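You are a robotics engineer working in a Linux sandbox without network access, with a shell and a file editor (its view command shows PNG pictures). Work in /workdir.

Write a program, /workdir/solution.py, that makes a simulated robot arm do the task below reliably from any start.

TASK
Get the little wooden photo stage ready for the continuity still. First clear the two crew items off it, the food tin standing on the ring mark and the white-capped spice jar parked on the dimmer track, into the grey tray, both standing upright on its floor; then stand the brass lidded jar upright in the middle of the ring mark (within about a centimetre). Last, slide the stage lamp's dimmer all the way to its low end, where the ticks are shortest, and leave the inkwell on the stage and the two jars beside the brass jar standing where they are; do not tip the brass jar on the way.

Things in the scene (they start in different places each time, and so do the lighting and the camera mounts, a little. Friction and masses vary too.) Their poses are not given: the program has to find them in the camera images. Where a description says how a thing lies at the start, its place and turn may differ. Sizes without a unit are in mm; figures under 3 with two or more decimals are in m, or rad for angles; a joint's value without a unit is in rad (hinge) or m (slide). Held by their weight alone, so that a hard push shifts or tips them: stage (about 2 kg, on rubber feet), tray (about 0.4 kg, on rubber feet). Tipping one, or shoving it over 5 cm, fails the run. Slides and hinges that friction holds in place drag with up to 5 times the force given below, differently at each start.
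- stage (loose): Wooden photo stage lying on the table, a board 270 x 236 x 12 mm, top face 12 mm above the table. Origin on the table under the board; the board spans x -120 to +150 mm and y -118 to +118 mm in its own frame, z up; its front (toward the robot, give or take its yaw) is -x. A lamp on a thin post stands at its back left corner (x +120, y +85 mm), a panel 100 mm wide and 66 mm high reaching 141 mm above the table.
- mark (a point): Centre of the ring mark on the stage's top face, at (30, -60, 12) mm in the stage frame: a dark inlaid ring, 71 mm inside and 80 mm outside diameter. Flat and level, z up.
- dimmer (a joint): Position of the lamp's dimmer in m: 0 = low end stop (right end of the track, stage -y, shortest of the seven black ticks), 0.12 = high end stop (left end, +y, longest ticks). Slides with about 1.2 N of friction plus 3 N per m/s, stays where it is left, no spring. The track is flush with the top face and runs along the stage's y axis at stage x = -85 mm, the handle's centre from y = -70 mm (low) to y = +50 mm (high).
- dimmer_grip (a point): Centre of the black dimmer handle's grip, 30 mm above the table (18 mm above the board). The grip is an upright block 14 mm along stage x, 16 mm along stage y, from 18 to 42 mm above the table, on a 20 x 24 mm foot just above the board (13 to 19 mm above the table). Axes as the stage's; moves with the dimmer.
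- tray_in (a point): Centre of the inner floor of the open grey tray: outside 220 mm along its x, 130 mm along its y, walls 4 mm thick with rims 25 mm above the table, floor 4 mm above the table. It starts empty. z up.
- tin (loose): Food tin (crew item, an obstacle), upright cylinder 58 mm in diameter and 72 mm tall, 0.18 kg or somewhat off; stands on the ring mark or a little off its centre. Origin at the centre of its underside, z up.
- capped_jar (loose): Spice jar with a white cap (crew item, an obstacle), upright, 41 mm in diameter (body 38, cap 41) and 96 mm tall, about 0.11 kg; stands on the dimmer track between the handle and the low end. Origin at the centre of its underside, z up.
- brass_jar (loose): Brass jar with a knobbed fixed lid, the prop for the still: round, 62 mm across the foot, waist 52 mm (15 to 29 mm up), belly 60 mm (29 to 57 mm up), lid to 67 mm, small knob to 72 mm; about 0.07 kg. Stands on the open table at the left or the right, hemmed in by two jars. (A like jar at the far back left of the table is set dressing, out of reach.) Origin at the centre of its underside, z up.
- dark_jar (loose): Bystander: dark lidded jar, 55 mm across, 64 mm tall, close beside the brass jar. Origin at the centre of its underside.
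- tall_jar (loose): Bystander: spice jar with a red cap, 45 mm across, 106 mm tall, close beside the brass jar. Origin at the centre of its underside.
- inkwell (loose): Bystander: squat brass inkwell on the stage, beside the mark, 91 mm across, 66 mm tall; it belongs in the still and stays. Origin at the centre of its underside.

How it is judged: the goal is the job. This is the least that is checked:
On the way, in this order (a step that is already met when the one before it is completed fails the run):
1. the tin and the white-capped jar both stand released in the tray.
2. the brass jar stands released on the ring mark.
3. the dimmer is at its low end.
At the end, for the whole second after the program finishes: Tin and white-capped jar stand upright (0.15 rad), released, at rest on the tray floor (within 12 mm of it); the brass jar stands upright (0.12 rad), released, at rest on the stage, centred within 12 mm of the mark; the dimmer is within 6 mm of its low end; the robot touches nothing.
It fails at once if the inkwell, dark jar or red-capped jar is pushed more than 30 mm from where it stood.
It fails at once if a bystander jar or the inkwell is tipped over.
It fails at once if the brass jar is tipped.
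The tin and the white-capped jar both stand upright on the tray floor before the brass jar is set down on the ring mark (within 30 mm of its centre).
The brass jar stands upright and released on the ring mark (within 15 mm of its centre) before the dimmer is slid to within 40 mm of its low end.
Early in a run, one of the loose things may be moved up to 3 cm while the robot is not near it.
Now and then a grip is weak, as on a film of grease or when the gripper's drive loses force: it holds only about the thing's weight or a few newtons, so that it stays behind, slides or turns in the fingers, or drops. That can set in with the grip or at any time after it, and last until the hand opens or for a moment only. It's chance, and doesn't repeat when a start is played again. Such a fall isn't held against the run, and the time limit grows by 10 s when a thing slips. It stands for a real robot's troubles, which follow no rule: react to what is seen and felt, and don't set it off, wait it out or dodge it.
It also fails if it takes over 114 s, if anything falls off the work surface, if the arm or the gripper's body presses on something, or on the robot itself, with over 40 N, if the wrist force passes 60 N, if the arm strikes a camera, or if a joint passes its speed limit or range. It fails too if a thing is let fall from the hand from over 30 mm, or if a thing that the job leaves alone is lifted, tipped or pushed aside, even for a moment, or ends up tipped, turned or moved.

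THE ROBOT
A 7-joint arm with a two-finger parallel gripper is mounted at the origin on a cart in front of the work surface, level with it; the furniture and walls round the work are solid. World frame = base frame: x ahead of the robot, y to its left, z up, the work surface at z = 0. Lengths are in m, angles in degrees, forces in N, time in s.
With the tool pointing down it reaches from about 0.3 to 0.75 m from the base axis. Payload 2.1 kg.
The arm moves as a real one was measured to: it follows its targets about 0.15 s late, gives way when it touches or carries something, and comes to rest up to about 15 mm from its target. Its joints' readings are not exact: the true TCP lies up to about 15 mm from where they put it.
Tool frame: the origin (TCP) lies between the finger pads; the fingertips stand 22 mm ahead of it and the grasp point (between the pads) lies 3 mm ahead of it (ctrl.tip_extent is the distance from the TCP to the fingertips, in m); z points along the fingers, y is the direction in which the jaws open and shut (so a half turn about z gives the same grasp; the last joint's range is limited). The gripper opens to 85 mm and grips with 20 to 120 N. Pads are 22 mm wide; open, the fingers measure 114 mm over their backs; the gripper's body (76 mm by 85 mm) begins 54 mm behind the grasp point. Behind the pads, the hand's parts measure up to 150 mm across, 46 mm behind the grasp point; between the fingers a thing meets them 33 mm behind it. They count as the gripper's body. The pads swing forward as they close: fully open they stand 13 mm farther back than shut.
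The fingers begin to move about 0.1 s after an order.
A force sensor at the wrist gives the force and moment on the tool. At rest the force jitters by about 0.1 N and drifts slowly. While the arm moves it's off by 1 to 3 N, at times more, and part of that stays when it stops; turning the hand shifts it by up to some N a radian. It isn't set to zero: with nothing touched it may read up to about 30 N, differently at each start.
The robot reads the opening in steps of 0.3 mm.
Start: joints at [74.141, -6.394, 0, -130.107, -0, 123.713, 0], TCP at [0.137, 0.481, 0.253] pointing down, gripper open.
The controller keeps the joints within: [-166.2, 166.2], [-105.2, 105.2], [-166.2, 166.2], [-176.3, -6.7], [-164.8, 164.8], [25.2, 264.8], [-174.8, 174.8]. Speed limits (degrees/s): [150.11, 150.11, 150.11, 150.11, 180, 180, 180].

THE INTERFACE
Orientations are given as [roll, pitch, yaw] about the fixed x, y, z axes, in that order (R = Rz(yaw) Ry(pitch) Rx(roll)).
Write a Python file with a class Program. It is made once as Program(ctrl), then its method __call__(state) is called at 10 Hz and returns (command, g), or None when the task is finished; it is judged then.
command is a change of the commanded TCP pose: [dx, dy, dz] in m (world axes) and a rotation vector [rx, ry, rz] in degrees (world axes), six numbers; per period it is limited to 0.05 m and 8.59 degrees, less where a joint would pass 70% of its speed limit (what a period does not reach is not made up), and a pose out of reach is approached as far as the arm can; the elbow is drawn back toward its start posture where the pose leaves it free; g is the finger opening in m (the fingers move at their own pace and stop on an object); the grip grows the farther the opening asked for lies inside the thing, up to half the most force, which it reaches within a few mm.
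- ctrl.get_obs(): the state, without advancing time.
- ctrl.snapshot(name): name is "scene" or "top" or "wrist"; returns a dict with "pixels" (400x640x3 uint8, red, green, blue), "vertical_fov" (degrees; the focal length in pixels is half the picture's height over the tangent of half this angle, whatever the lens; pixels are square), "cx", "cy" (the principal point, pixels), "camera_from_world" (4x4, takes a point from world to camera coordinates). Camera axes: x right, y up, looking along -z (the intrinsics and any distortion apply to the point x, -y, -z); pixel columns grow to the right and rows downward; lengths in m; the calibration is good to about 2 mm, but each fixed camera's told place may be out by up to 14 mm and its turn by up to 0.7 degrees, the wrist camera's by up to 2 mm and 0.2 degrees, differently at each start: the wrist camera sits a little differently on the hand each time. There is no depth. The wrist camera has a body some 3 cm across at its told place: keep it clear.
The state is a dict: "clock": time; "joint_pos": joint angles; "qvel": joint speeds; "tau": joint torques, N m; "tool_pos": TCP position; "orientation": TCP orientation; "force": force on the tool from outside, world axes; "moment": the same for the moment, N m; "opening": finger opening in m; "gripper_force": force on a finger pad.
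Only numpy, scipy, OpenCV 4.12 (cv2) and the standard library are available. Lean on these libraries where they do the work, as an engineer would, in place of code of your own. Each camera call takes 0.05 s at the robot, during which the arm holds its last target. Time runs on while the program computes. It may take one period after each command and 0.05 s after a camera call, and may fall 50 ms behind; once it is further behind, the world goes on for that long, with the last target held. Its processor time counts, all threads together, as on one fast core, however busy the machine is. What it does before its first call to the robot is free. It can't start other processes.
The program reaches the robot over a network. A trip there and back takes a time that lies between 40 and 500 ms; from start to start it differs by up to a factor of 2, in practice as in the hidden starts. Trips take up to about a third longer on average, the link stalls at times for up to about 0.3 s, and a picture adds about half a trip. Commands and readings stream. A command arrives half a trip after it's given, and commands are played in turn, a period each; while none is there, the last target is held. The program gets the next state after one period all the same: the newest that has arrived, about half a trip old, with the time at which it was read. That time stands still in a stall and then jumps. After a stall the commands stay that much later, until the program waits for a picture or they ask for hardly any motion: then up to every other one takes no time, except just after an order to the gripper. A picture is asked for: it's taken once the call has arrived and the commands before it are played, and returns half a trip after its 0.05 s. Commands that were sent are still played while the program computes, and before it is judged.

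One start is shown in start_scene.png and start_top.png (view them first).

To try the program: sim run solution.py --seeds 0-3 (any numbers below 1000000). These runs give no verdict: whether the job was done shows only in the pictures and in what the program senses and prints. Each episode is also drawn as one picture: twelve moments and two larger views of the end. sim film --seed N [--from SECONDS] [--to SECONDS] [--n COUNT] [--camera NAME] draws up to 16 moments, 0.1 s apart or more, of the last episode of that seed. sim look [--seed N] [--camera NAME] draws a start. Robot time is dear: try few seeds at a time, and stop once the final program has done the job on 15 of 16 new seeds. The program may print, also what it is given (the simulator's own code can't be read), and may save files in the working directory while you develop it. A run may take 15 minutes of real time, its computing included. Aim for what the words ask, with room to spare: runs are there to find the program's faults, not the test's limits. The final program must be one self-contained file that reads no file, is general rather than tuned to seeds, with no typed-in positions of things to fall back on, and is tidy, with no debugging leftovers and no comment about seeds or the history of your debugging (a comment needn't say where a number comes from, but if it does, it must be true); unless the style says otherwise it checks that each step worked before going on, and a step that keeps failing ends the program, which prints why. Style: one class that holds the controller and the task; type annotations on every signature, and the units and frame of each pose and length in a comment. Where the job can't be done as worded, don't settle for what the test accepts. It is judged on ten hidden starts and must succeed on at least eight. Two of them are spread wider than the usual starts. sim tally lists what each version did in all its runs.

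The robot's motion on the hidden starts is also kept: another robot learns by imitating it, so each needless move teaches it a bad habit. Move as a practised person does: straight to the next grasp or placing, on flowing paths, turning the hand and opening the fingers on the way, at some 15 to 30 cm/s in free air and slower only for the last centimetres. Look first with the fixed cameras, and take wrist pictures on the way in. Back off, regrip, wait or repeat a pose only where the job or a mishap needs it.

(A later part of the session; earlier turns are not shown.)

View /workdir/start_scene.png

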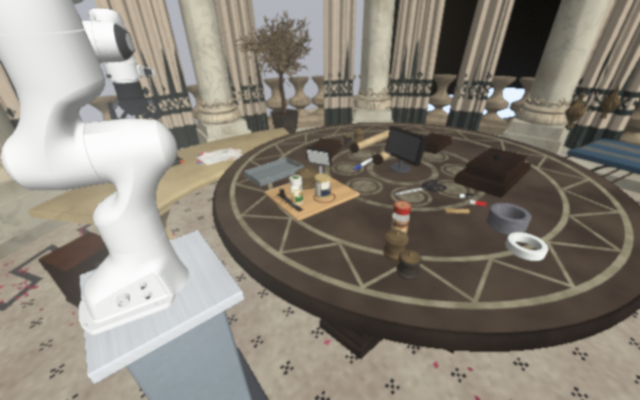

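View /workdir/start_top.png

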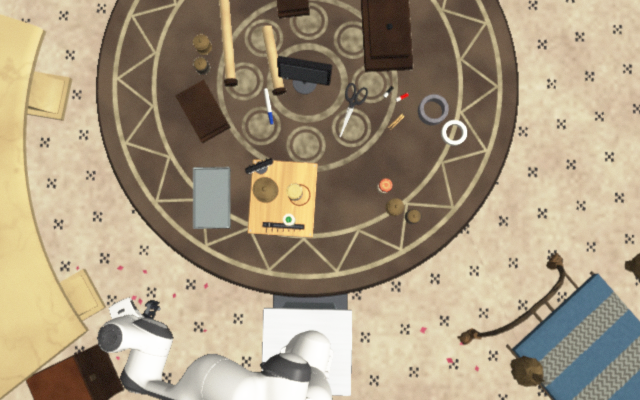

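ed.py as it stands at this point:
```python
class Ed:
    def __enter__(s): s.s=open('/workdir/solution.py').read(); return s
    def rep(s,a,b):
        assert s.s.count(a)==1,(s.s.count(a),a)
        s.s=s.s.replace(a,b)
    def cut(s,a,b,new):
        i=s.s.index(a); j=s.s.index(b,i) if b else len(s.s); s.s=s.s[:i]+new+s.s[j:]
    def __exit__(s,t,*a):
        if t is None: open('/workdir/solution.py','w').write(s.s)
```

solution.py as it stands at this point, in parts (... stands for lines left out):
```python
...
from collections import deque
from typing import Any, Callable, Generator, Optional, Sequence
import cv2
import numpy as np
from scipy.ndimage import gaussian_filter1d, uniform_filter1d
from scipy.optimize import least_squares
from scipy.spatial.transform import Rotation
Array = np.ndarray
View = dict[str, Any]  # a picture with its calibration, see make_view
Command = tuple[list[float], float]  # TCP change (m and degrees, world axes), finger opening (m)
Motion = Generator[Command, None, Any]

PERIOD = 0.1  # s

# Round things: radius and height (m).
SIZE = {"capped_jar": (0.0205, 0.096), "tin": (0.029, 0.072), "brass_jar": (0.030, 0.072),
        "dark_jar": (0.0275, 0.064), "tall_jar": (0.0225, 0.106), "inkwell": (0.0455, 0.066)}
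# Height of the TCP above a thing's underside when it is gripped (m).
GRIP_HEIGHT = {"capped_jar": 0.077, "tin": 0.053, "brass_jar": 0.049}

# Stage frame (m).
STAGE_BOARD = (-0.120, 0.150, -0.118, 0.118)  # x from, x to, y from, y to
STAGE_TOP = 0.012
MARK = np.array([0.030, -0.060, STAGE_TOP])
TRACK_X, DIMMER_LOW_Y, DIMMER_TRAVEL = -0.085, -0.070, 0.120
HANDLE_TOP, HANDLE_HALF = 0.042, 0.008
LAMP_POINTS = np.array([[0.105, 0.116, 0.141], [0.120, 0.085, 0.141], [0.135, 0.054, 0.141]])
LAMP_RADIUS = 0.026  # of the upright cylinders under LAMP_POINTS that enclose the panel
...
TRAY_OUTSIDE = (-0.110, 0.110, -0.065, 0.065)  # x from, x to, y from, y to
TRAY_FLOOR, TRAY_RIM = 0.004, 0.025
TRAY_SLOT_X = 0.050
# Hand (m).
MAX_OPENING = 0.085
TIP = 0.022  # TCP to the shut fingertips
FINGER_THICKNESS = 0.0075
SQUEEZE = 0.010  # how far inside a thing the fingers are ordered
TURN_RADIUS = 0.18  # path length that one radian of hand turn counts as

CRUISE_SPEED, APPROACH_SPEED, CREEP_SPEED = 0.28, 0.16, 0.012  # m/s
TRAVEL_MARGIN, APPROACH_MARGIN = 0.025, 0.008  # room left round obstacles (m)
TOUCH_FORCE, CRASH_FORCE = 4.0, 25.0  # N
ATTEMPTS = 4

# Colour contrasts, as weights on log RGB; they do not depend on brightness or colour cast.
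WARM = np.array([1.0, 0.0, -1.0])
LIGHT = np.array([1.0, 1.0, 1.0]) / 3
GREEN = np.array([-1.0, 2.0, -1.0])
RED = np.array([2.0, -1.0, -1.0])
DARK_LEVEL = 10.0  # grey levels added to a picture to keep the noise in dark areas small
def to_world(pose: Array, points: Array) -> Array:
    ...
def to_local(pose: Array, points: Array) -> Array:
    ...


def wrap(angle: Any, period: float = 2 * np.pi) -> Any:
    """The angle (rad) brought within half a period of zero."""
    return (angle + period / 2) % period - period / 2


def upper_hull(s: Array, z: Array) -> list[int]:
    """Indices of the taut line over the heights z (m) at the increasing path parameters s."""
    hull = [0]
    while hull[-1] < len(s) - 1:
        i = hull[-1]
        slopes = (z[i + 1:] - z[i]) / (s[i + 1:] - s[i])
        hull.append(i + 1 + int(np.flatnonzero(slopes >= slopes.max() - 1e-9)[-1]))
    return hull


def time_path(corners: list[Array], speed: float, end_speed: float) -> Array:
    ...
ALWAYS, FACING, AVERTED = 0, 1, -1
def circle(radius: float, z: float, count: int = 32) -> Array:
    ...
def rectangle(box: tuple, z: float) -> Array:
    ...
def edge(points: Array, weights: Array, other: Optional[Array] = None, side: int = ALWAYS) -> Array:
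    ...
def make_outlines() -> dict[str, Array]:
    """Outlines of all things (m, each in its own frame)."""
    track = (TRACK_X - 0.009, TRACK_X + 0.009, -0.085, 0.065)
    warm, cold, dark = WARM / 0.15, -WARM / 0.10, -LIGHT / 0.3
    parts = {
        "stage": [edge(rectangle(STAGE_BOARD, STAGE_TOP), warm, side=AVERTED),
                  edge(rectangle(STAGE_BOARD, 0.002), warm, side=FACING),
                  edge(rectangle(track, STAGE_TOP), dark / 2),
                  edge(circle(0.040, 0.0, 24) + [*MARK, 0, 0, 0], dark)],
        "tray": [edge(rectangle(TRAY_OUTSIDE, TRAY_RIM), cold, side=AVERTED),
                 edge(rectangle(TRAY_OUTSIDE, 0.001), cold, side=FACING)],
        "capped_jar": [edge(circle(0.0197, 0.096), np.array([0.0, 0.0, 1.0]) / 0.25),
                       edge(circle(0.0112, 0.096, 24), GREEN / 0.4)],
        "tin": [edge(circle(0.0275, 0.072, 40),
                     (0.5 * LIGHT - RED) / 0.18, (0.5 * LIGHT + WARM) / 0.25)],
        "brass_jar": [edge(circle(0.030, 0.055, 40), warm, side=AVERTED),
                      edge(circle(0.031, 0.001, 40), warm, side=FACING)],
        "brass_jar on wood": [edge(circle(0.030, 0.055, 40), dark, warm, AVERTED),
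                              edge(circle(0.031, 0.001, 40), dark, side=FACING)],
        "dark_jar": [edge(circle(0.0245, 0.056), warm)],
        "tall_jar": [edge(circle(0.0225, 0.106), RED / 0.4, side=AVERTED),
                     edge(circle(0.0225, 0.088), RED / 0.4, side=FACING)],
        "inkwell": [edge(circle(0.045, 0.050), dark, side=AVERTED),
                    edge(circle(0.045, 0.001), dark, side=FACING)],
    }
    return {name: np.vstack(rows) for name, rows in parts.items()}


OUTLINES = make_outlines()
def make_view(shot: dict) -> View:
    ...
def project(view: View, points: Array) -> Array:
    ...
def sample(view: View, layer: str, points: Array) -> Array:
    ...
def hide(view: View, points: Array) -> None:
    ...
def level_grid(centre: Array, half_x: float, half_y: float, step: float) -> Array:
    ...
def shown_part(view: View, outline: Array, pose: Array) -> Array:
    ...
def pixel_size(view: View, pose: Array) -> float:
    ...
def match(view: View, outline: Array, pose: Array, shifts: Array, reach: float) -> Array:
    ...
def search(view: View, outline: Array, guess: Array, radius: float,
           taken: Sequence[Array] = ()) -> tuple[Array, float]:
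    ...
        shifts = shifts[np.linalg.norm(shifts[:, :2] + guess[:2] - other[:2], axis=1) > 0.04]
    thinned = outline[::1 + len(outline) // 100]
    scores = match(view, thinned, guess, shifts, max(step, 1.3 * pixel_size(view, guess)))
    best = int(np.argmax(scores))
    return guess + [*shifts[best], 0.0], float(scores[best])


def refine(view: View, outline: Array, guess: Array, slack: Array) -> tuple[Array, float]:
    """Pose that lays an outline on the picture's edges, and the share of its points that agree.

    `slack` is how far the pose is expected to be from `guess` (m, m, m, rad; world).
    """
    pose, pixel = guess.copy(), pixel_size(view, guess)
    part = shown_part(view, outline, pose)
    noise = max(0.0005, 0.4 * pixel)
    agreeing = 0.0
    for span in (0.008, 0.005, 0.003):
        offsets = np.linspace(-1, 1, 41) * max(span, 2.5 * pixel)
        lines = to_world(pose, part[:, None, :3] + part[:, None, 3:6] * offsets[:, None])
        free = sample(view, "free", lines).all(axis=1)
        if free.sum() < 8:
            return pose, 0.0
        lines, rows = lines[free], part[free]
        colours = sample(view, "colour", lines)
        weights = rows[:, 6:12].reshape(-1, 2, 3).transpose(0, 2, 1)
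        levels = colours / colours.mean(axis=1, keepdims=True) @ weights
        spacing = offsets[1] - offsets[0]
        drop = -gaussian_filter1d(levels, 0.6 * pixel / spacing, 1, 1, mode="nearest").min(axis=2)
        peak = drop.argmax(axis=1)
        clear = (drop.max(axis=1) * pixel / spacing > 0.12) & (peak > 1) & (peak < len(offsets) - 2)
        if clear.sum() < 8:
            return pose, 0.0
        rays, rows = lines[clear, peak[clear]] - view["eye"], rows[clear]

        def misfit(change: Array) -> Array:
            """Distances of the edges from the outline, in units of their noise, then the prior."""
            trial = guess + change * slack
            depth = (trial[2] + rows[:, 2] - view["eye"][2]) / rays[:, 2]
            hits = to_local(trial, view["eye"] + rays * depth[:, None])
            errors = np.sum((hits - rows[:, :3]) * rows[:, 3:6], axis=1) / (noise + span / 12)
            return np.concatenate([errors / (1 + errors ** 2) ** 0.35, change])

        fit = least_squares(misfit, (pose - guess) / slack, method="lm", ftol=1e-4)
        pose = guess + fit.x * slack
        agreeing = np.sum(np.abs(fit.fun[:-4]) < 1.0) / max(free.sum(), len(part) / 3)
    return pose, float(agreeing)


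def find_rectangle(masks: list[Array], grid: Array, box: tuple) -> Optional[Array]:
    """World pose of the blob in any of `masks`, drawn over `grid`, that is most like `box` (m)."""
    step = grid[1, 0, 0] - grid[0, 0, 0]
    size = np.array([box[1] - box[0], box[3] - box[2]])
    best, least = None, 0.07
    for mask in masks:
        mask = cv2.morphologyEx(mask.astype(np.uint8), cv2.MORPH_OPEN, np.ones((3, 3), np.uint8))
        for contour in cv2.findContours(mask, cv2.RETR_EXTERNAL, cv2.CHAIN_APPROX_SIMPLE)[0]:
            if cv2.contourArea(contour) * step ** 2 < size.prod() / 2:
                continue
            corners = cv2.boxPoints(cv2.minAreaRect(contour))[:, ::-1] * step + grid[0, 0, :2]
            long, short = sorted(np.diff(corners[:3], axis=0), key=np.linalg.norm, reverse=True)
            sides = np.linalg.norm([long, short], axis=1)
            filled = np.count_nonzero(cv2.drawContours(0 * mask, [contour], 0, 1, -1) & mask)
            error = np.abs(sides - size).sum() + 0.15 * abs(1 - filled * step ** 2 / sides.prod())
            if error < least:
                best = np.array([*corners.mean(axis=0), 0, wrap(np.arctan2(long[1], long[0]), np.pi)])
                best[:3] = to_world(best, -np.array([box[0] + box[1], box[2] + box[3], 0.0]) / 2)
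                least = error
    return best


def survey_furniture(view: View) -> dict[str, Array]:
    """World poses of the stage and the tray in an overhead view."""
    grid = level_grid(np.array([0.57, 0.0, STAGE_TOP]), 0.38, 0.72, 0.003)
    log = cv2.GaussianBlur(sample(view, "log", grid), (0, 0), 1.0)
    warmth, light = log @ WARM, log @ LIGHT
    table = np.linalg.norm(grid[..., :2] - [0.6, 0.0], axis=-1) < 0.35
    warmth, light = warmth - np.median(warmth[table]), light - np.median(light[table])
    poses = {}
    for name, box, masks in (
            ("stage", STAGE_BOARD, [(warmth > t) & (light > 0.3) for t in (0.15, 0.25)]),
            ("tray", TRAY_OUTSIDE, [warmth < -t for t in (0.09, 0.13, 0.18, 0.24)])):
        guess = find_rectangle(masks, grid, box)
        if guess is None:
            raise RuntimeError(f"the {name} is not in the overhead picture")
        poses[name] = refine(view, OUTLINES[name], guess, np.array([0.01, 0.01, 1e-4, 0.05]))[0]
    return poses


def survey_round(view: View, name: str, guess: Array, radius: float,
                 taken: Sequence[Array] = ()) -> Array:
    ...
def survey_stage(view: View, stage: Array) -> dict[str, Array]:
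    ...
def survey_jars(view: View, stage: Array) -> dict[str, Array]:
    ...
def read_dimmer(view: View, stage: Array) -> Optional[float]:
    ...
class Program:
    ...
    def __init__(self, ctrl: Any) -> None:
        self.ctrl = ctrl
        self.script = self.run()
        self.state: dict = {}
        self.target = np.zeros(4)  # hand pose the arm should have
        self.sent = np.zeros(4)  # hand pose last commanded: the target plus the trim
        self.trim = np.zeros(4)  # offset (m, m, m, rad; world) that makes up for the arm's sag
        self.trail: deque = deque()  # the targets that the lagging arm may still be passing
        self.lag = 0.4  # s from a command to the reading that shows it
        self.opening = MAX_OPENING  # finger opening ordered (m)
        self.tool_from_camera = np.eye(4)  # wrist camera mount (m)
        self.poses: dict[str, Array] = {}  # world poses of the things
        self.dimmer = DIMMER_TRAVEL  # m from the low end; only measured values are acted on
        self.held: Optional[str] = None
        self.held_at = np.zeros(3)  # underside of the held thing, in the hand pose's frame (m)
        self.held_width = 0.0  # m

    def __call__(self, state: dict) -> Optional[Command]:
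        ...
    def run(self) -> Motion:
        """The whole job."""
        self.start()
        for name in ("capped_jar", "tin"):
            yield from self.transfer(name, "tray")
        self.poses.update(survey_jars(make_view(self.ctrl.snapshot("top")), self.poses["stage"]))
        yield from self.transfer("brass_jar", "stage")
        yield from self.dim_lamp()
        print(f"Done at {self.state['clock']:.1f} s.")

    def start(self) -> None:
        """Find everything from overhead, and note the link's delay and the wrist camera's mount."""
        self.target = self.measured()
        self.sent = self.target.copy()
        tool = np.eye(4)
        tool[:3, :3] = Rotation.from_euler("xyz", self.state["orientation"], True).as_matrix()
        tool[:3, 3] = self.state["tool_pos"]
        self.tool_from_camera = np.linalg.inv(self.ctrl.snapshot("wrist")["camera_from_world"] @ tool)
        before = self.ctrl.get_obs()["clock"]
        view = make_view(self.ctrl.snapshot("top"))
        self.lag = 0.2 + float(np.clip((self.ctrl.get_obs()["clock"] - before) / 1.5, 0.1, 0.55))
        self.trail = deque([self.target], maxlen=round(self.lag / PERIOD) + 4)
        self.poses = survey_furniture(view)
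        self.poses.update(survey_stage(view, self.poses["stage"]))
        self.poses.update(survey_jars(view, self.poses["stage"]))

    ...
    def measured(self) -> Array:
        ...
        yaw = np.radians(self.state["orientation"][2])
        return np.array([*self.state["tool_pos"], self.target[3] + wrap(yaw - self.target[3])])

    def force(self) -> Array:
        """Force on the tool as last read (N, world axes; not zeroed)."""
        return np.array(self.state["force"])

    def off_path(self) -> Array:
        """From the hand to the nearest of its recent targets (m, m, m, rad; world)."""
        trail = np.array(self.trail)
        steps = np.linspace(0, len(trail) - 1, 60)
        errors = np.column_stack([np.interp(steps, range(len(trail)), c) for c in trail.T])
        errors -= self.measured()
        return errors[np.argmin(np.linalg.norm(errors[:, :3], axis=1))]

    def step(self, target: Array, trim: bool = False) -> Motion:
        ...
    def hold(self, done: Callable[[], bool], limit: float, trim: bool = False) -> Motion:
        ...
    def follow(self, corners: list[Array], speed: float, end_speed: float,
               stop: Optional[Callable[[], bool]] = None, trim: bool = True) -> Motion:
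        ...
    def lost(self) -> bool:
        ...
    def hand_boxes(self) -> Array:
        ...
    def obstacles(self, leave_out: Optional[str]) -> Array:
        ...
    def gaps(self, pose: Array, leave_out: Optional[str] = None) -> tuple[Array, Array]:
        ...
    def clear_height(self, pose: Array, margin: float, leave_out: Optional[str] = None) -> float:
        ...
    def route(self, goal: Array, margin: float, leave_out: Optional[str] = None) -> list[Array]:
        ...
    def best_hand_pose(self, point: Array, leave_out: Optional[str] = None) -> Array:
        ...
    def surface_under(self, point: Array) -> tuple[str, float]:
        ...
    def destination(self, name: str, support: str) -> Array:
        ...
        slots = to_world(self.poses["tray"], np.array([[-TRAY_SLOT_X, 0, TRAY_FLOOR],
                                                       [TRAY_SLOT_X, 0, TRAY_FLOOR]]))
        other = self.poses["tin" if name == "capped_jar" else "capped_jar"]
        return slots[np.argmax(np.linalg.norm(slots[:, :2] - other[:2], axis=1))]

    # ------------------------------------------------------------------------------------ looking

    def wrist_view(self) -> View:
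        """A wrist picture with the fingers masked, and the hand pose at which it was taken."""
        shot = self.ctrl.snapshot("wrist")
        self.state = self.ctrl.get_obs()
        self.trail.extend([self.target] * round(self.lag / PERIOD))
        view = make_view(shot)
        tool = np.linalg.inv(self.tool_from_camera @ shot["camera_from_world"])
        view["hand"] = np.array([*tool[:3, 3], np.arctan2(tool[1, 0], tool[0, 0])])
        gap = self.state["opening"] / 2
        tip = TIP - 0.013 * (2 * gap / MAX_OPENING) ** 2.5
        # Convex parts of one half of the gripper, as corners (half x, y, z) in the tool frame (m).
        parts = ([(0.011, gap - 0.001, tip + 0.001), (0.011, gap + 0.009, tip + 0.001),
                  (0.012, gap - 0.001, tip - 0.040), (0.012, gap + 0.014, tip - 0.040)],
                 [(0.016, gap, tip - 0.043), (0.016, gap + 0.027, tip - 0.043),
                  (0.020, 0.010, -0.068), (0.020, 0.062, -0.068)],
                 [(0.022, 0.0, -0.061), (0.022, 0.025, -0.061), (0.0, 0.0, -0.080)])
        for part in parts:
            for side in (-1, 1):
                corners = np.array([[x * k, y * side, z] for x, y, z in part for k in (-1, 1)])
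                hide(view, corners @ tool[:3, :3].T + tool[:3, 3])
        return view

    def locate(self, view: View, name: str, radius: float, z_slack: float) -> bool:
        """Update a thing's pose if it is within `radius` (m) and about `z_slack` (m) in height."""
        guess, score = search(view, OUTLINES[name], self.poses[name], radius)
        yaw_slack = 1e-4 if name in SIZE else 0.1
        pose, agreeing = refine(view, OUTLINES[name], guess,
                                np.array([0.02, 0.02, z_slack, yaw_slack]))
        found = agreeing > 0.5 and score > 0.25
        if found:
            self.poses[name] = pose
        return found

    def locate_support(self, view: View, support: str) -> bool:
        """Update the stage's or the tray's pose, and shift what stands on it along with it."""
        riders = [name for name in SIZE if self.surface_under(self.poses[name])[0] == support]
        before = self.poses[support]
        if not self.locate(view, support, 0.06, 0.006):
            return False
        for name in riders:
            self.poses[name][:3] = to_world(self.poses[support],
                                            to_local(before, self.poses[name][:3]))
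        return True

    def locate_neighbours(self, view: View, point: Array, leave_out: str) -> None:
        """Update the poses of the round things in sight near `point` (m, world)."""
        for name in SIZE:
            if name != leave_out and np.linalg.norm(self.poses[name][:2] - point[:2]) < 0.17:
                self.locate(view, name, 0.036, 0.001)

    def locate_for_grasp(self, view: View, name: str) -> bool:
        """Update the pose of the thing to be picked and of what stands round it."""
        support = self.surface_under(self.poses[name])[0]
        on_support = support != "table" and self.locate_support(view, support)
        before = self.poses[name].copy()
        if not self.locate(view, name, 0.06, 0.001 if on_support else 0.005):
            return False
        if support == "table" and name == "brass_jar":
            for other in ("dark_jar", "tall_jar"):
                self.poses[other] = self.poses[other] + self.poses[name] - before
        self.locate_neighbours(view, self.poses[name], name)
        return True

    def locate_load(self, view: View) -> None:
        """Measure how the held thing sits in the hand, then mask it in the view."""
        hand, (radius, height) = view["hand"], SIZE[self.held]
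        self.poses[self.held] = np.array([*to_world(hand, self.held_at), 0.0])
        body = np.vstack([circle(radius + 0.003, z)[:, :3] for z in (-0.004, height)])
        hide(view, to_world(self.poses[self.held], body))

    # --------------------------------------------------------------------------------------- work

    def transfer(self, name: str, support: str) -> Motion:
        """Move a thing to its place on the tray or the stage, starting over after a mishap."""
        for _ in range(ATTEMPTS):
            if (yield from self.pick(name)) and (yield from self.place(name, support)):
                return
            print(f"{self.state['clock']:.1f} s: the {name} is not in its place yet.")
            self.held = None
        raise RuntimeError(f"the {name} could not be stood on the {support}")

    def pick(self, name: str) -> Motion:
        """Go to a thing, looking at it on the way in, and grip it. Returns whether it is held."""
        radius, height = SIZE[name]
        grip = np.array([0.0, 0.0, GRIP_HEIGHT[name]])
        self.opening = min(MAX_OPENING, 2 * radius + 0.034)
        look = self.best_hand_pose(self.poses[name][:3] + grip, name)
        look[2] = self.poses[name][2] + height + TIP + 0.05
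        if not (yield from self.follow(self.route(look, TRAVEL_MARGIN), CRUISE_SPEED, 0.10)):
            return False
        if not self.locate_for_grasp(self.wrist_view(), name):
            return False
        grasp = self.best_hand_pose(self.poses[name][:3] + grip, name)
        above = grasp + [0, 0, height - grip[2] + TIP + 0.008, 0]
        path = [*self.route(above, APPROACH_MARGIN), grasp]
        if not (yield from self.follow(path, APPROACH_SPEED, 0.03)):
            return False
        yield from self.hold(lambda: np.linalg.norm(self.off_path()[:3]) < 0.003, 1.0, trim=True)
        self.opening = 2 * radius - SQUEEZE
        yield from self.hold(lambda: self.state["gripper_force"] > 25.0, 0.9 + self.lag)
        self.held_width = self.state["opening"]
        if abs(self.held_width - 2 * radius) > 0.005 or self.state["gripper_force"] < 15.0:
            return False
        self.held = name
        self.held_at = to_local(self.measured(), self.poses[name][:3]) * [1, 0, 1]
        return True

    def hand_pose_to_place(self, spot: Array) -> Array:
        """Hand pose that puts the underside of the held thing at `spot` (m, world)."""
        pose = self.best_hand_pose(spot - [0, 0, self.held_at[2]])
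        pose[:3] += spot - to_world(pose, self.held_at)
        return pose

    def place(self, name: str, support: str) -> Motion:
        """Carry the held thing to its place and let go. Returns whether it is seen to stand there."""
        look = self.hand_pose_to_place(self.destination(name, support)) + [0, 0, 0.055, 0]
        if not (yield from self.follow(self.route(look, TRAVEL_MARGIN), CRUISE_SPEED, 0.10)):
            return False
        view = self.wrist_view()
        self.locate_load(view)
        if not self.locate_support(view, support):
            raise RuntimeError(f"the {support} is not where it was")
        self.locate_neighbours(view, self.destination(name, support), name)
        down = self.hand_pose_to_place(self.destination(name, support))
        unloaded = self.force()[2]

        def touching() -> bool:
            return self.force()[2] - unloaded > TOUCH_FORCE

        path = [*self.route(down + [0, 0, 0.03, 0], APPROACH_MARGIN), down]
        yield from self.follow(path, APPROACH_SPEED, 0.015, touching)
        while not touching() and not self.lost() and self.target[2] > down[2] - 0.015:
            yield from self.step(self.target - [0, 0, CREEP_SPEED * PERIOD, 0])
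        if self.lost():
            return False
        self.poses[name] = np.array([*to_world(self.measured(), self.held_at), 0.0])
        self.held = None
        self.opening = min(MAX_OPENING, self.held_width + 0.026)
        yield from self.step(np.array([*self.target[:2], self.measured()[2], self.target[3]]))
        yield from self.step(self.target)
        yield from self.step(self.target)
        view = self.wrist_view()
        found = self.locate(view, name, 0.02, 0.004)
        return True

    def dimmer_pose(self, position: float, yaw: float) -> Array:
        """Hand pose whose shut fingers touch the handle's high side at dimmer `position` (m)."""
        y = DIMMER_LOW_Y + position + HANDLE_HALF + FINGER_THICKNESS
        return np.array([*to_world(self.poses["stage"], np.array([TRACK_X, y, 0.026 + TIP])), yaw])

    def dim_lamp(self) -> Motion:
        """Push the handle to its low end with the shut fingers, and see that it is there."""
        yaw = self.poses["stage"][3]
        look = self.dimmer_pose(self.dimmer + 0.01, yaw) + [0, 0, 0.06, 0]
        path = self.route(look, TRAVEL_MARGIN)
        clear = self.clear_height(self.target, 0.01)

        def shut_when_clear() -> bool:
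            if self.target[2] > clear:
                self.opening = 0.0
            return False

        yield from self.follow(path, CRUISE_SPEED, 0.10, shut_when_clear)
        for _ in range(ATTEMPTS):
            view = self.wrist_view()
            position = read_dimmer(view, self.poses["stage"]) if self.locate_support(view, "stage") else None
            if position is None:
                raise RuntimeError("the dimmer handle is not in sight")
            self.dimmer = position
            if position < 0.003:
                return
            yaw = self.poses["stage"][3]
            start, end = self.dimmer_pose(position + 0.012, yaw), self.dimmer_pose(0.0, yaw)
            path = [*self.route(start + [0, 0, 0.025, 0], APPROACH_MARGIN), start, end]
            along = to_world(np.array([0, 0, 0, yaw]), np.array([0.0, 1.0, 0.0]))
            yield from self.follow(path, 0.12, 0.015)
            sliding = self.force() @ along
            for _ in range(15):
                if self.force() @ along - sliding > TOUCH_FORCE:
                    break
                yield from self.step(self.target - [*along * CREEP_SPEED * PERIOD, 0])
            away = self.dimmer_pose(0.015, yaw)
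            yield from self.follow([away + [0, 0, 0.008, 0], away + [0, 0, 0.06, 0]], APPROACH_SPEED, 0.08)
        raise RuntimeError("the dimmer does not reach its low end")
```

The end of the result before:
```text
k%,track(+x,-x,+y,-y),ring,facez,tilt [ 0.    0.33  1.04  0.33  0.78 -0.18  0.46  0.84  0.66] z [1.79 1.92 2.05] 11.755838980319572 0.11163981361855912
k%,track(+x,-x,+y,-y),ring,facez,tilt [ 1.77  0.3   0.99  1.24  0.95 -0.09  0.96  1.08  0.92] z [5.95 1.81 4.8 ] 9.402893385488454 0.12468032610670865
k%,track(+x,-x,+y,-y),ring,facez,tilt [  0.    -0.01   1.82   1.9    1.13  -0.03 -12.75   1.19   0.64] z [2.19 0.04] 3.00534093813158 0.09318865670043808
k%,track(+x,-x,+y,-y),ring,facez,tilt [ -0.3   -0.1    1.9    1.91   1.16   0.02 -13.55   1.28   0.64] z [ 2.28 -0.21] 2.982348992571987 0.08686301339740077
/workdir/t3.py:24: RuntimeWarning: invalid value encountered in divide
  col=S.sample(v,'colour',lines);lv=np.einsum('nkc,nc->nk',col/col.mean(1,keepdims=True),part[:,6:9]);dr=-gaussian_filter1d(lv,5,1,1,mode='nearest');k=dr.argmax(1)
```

```bash
cd /workdir; python3 - <<'E'
from ed import Ed
with Ed() as e:
    e.rep("track = (TRACK_X - 0.009, TRACK_X + 0.009, -0.085, 0.065)","track = (TRACK_X - 0.010, TRACK_X + 0.010, -0.086, 0.066)")
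    e.rep("circle(0.0275, 0.072, 40)","circle(0.0271, 0.072, 40)")
    e.rep("circle(0.0245, 0.056)","circle(0.0238, 0.056)")
    e.cut("def refine(","def find_rectangle",'''def refine(view: View, outline: Array, guess: Array, slack: Array) -> tuple[Array, float]:
    """Pose that lays an outline on the picture's edges, and the share of its points that agree.

    `slack` is how far the pose may well be from `guess` (m, m, m, rad; world), and then how far
    the thing may seem to slope along x and y (rad). The pose holds at the view's "focus".
    """
    part, pixel, eye = shown_part(view, outline, guess), pixel_size(view, guess), view["eye"]
    focus = view.get("focus", guess)[:2]
    change, agreeing = np.zeros(6), 0.0

    def unpack(change: Array, points: Array) -> tuple[Array, Array]:
        """The pose after `change` (in slacks), and thing-frame points in the world (m)."""
        pose = guess + (change * slack)[:4]
        placed = to_world(pose, points)
        placed[..., 2] += (placed[..., :2] - focus) @ (change * slack)[4:]
        return pose, placed

    for span in (0.012 if len(part) > 50 else 0.007, 0.005, 0.003):
        offsets = np.linspace(-1, 1, 41) * max(span, 2.5 * pixel)
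        spacing = offsets[1] - offsets[0]
        lines = unpack(change, part[:, None, :3] + part[:, None, 3:6] * offsets[:, None])[1]
        free = sample(view, "free", lines).all(axis=1)
        colours = sample(view, "colour", lines) + 1.0
        weights = part[:, 6:12].reshape(-1, 2, 3).transpose(0, 2, 1)
        levels = colours / colours.mean(axis=1, keepdims=True) @ weights
        drop = -gaussian_filter1d(levels, 0.6 * pixel / spacing, 1, 1, mode="nearest").min(axis=2)
        peak = drop.argmax(axis=1)
        clear = free & (drop.max(axis=1) * pixel / spacing > 0.12) & (abs(peak - 20) < 19)
        if clear.sum() < 8:
            return guess, 0.0
        rays, rows = lines[clear, peak[clear]] - eye, part[clear]
        noise = max(0.0005, 0.4 * pixel) + span / 12

        def misfit(change: Array) -> Array:
            """Softened distances of the edges from the outline (in noises), then the change."""
            pose, placed = unpack(change, rows[:, :3])
            hits = to_local(pose, eye + rays * (placed[:, 2:] - eye[2]) / rays[:, 2:])
            errors = np.sum((hits - rows[:, :3]) * rows[:, 3:6], axis=1) / noise
            return np.concatenate([errors / (1 + errors ** 2) ** 0.35, change])

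        fit = least_squares(misfit, change, method="lm", ftol=1e-4)
        change = fit.x
        agreeing = np.sum(np.abs(fit.fun[:-6]) < 1.0) / max(free.sum(), len(part) / 3)
    return guess + (change * slack)[:4], float(agreeing)


''')
    e.rep("        poses[name] = refine(view, OUTLINES[name], guess, np.array([0.01, 0.01, 1e-4, 0.05]))[0]","        poses[name] = refine(view, OUTLINES[name], guess, np.array([0.01, 0.01, 0, 0.05, 0, 0]))[0]")
    e.rep("CRUISE_SPEED, APPROACH_SPEED, CREEP_SPEED = 0.28, 0.16, 0.012","CRUISE_SPEED, APPROACH_SPEED, CREEP_SPEED = 0.28, 0.16, 0.018")
    e.rep("TOUCH_FORCE, CRASH_FORCE = 4.0, 25.0","TOUCH_FORCE, CRASH_FORCE = 3.0, 20.0")
    e.rep('"capped_jar": (0.0205, 0.096)','"capped_jar": (0.020, 0.096)')
    e.cut("        self.trail: deque","        self.lag =",'''        self.trail: deque = deque()  # (target, trim) of the periods that the readings lag behind
''')
    e.rep("        self.dimmer = DIMMER_TRAVEL","        self.overhead_error: Optional[Array] = None  # wrist minus overhead finding (m, world)\n        self.view: View = {}  # the latest wrist picture\n        self.dimmer = DIMMER_TRAVEL")
    e.cut('        self.poses.update(survey_jars(make_view','        yield from self.transfer("brass','''        jars = survey_jars(make_view(self.ctrl.snapshot("top")),
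                           self.poses["stage"] - self.overhead_error)
        self.poses.update({name: pose + self.overhead_error for name, pose in jars.items()})
''')
    e.cut("        self.lag = 0.2 +","        self.poses = survey_f",'''        self.lag = 0.25 + float(np.clip((self.ctrl.get_obs()["clock"] - before) / 1.5, 0.1, 0.6))
        self.trail = deque([(self.target, self.trim)], maxlen=round(self.lag / PERIOD) + 1)
''')
    e.cut("    def off_path","    def lost(",'''    def level_error(self) -> Array:
        """From the hand as last read to its target (m, world x and y)."""
        return (self.target - self.measured())[:2]

    def step(self, target: Array, trim: bool = False) -> Motion:
        """Command a hand pose for a period. With `trim`, make up for a lasting level error."""
        then_target, then_trim = self.trail[0]
        if trim and np.linalg.norm(then_target[:2] - self.target[:2]) < 0.003:
            error = self.level_error() - (self.trim - then_trim)[:2]
            if np.linalg.norm(error) > 0.0015:
                self.trim = np.clip(self.trim + [*(0.5 * error), 0, 0], -0.02, 0.02)
        self.target = np.array(target)
        self.trail.append((self.target, self.trim))
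        change = self.target + self.trim - self.sent
        self.sent = self.sent + change
        yield [*change[:3], 0.0, 0.0, np.degrees(change[3])], self.opening

    def hold(self, done: Callable[[], bool], limit: float, trim: bool = False) -> Motion:
        """Stay until `done`, for at most `limit` (s). Returns whether it came true."""
        for _ in range(round(limit / PERIOD)):
            if done():
                return True
            yield from self.step(self.target, trim)
        return done()

    def follow(self, corners: list[Array], speed: float, end_speed: float, trim: bool = False,
               opening: Optional[float] = None, stop: Callable[[], bool] = bool) -> Motion:
        """Move through hand poses (speeds in m/s). Returns False if the move was cut short.

        The fingers take up `opening` (m) on the way: a narrower one only once clear of the start.
        """
        start, at_rest = self.target, self.force()
        poses = time_path([start, *corners], speed, end_speed)
        for left, pose in zip(range(len(poses), 0, -1), poses):
            if opening is not None and (opening > self.opening or left == 1
                                        or np.linalg.norm(pose[:2] - start[:2]) > 0.03):
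                self.opening = opening
            yield from self.step(pose, trim)
            if np.linalg.norm(self.force() - at_rest) > CRASH_FORCE:
                yield from self.step(self.measured())
                return False
            if self.lost() or stop():
                return False
        return True

    def travel(self, goal: Array, opening: Optional[float] = None) -> Motion:
        """Move through free air to the hand pose `goal`, or as near above it as is safe."""
        path = self.route(goal, TRAVEL_MARGIN)
        return (yield from self.follow(path, CRUISE_SPEED, 0.10, opening=opening))

''')
    e.cut("    def wrist_view","        gap = self.state",'''    def wrist_view(self) -> View:
        """A wrist picture with the fingers and what they hold masked."""
        shot = self.ctrl.snapshot("wrist")
        self.state = self.ctrl.get_obs()
        self.trail.extend([(self.target, self.trim)] * (self.trail.maxlen - 2))
        self.view = view = make_view(shot)
        tool = np.linalg.inv(self.tool_from_camera @ shot["camera_from_world"])
        view["focus"] = np.array([*tool[:3, 3], np.arctan2(tool[1, 0], tool[0, 0])])
        if self.held:
            radius, height = SIZE[self.held]
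            body = np.vstack([circle(radius + 0.003, z)[:, :3] for z in (-0.004, height)])
            hide(view, to_world(view["focus"], body + self.held_at))
''')
    e.cut("    def locate(self",None,'''    def locate(self, view: View, name: str, radius: float, z_slack: float) -> bool:
        """Update a thing's pose if it is within `radius` (m) and about `z_slack` (m) in height."""
        on_wood = name == "brass_jar" and self.surface_under(self.poses[name])[0] == "stage"
        outline = OUTLINES["brass_jar on wood" if on_wood else name]
        turns = [0.0, 0.0, 0.0] if name in SIZE else [0.1, 0.02, 0.02]
        guess, score = search(view, outline, self.poses[name], radius)
        if score < 0.35:
            return False
        pose, agreeing = refine(view, outline, guess, np.array([0.02, 0.02, z_slack, *turns]))
        if agreeing > 0.45:
            self.poses[name] = pose
        return agreeing > 0.45

    def locate_support(self, view: View, support: str, radius: float = 0.075) -> bool:
        """Update the stage's or the tray's pose, and shift what stands on it along with it."""
        riders = [name for name in SIZE if self.surface_under(self.poses[name])[0] == support]
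        before = self.poses[support]
        if not self.locate(view, support, radius, 0.008):
            return False
        after = self.poses[support]
        for name in riders:
            self.poses[name][:3] = to_world(after, to_local(before, self.poses[name][:3]))
        if self.overhead_error is None:
            self.overhead_error = (after - before) * [1, 1, 1, 0]
            for name in set(self.poses) - {support, *riders}:
                self.poses[name] = self.poses[name] + self.overhead_error
        return True

    def locate_neighbours(self, view: View, point: Array, leave_out: str) -> None:
        """Update the poses of the round things in sight near `point` (m, world)."""
        for name in SIZE:
            if name != leave_out and np.linalg.norm(self.poses[name][:2] - point[:2]) < 0.17:
                self.locate(view, name, 0.036, 0.0)

    def locate_for_grasp(self, view: View, name: str) -> bool:
        """Update the pose of the thing to be picked and of what stands round it."""
        support = self.surface_under(self.poses[name])[0]
        on_support = support != "table" and self.locate_support(view, support)
        before = self.poses[name].copy()
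        if not self.locate(view, name, 0.06, 0.001 if on_support else 0.005):
            return False
        if support == "table" and name == "brass_jar":
            for other in ("dark_jar", "tall_jar"):
                self.poses[other] = self.poses[other] + self.poses[name] - before
        self.locate_neighbours(view, self.poses[name], name)
        return True

    def stands_in_place(self, view: View, name: str, support: str) -> bool:
        """Whether the thing just let go is seen upright where it belongs."""
        self.locate_support(view, support, 0.012)
        self.poses[name][2] = self.surface_under(self.poses[name])[1]
        if not self.locate(view, name, 0.025, 0.003):
            return False
        x, y, _ = to_local(self.poses[support], self.poses[name][:3])
        if support == "stage":
            return bool(np.hypot(x - MARK[0], y - MARK[1]) < 0.007)
        room = SIZE[name][0] + 0.006
        return abs(x) < TRAY_OUTSIDE[1] - room and abs(y) < TRAY_OUTSIDE[3] - room

    # --------------------------------------------------------------------------------------- work

    def transfer(self, name: str, support: str) -> Motion:
        """Move a thing to its place on the tray or the stage, starting over after a mishap."""
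        for _ in range(ATTEMPTS):
            if (yield from self.pick(name)) and (yield from self.place(name, support)):
                return
            print(f"{self.state['clock']:.1f} s: the {name} is not in its place yet.")
            self.held = None
        raise RuntimeError(f"the {name} could not be stood on the {support}")

    def pick(self, name: str) -> Motion:
        """Go to a thing, looking at it on the way in, and grip it. Returns whether it is held."""
        radius, height = SIZE[name]
        grip = np.array([0.0, 0.0, GRIP_HEIGHT[name]])
        look = self.best_hand_pose(self.poses[name][:3] + grip, name)
        look[2] = self.poses[name][2] + height + TIP + 0.05
        if not (yield from self.travel(look, wide_for(name))):
            return False
        if not self.locate_for_grasp(self.wrist_view(), name):
            return False
        grasp = self.best_hand_pose(self.poses[name][:3] + grip, name)
        above = grasp + [0, 0, height - grip[2] + TIP + 0.012, 0]
        path = [*self.route(above, APPROACH_MARGIN), grasp]
        if not (yield from self.follow(path, APPROACH_SPEED, 0.03, trim=True)):
            return False
        yield from self.hold(lambda: np.linalg.norm(self.level_error()) < 0.0045, 1.5, trim=True)
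        self.opening = 2 * radius - SQUEEZE
        yield from self.hold(lambda: self.state["gripper_force"] > 25.0, 0.9 + self.lag)
        self.held_width = self.state["opening"]
        if abs(self.held_width - 2 * radius) > 0.005 or self.state["gripper_force"] < 15.0:
            return False
        self.held = name
        self.held_at = to_local(self.measured(), self.poses[name][:3]) * [1, 0, 1]
        return True

    def hand_pose_to_place(self, spot: Array) -> Array:
        """Hand pose that puts the underside of the held thing at `spot` (m, world)."""
        pose = self.best_hand_pose(spot - [0, 0, self.held_at[2]])
        pose[:3] += spot - to_world(pose, self.held_at)
        return pose

    def place(self, name: str, support: str) -> Motion:
        """Carry the held thing to its place and let go. Returns whether it is seen to stand there."""
        look = self.hand_pose_to_place(self.destination(name, support)) + [0, 0, 0.055, 0]
        if not (yield from self.travel(look)):
            return False
        view = self.wrist_view()
        if not self.locate_support(view, support):
            raise RuntimeError(f"the {support} is not where it was")
        self.locate_neighbours(view, self.destination(name, support), name)
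        down = self.hand_pose_to_place(self.destination(name, support))
        hanging = self.force()[2]

        def touching() -> bool:
            return self.force()[2] - hanging > TOUCH_FORCE and self.measured()[2] < down[2] + 0.03

        path = [*self.route(down + [0, 0, 0.03, 0], APPROACH_MARGIN), down - [0, 0, 0.003, 0]]
        yield from self.follow(path, APPROACH_SPEED, 0.025, trim=True, stop=touching)
        while not touching() and not self.lost() and self.target[2] > down[2] - 0.025:
            yield from self.step(self.target - [0, 0, CREEP_SPEED * PERIOD, 0], trim=True)
        if self.lost():
            return False
        self.poses[name] = np.array([*to_world(self.measured(), self.held_at), 0.0])
        self.held = None
        self.opening = wide_for(name)
        yield from self.step(np.array([*self.target[:2], self.measured()[2], self.target[3]]))
        yield from self.step(self.target)
        return self.stands_in_place(self.wrist_view(), name, support)

    def dimmer_pose(self, position: float) -> Array:
        """Hand pose whose shut fingers touch the handle's high side at dimmer `position` (m)."""
        stage = self.poses["stage"]
        y = DIMMER_LOW_Y + position + HANDLE_HALF + FINGER_THICKNESS
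        return np.array([*to_world(stage, np.array([TRACK_X, y, 0.027 + TIP])), stage[3]])

    def look_at_dimmer(self) -> Motion:
        """Rise to see the handle. Returns its position (m from the low end)."""
        for height in (0.08, 0.12):
            yield from self.travel(self.dimmer_pose(self.dimmer + 0.01) + [0.01, 0, height, 0], 0.0)
            view = self.wrist_view()
            if self.locate_support(view, "stage", 0.02):
                position = read_dimmer(view, self.poses["stage"])
                if position is not None:
                    return position
        raise RuntimeError("the dimmer's handle is not in sight")

    def push_dimmer(self, end: float) -> Motion:
        """Come down beside the handle and push it to position `end` (m) with the shut fingers."""
        start, goal = self.dimmer_pose(self.dimmer + 0.016), self.dimmer_pose(end)
        path = self.route(start + [0, 0, 0.03, 0], 0.016)
        yield from self.follow(path, CRUISE_SPEED, 0.12, opening=0.0)
        upward = to_world(self.poses["stage"] * [0, 0, 0, 1], np.array([0.0, 1.0, 0.0]))
        free = self.force()

        def arrived() -> bool:
            left = (self.measured() - goal)[:3] @ upward
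            return left < CREEP_SPEED * self.lag - 0.005 or (self.force() - free) @ upward > 11.0

        yield from self.follow([start, goal], 0.13, 0.03, stop=arrived)
        while not arrived() and (goal - self.target)[:3] @ upward < 0.025:
            yield from self.step(self.target - [*(upward * CREEP_SPEED * PERIOD), 0])
        self.dimmer = 0.0
        yield from self.step(self.target)

    def dim_lamp(self) -> Motion:
        """Slide the dimmer to its low end, and see that it is there."""
        position = read_dimmer(self.view, self.poses["stage"])
        self.dimmer = (yield from self.look_at_dimmer()) if position is None else position
        for attempt in range(ATTEMPTS):
            yield from self.push_dimmer(-0.003 * attempt)
            self.dimmer = yield from self.look_at_dimmer()
            print("dimmer", self.dimmer)
            if self.dimmer < 0.003:
                return
        raise RuntimeError("the dimmer does not reach its low end")
''')
    e.rep("def upper_hull",'''def wide_for(name: str) -> float:
    """Finger opening (m) with which to come down over a thing, or to let go of it."""
    return min(MAX_OPENING, 2 * SIZE[name][0] + 0.034)


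def upper_hull''')
E
cat solution.py devtail.py > dev.py; sim run dev.py --seeds 1-2
```

```text
seed 1: ran (39.25 s, 0.2 s of it while the program computed)
  peaks (forces smoothed over 0.04 s; joint_speed as a share of its limit): {'wrist_N': 12.14, 'joint_speed': 0.35}
  printed:
    27.6 s: the brass_jar is not in its place yet.
    31.0 s: the brass_jar is not in its place yet.
    34.4 s: the brass_jar is not in its place yet.
    37.7 s: the brass_jar is not in its place yet.
    Stopped at 37.7 s: the brass_jar could not be stood on the stage.
    log 2 lag 0.48
seed 2: ran (34.69 s, 0.18 s of it while the program computed)
  peaks (forces smoothed over 0.04 s; joint_speed as a share of its limit): {'wrist_N': 12.35, 'joint_speed': 0.31}
  printed:
    26.0 s: the brass_jar is not in its place yet.
    29.2 s: the brass_jar is not in its place yet.
    29.4 s: the brass_jar is not in its place yet.
    33.0 s: the brass_jar is not in its place yet.
    Stopped at 33.0 s: the brass_jar could not be stood on the stage.
    log 1 lag 0.48
seed 1 drawn, picture: /workdir/pics/film_4_1.png
seed 2 drawn, picture: /workdir/pics/film_4_2.png
2 run
```

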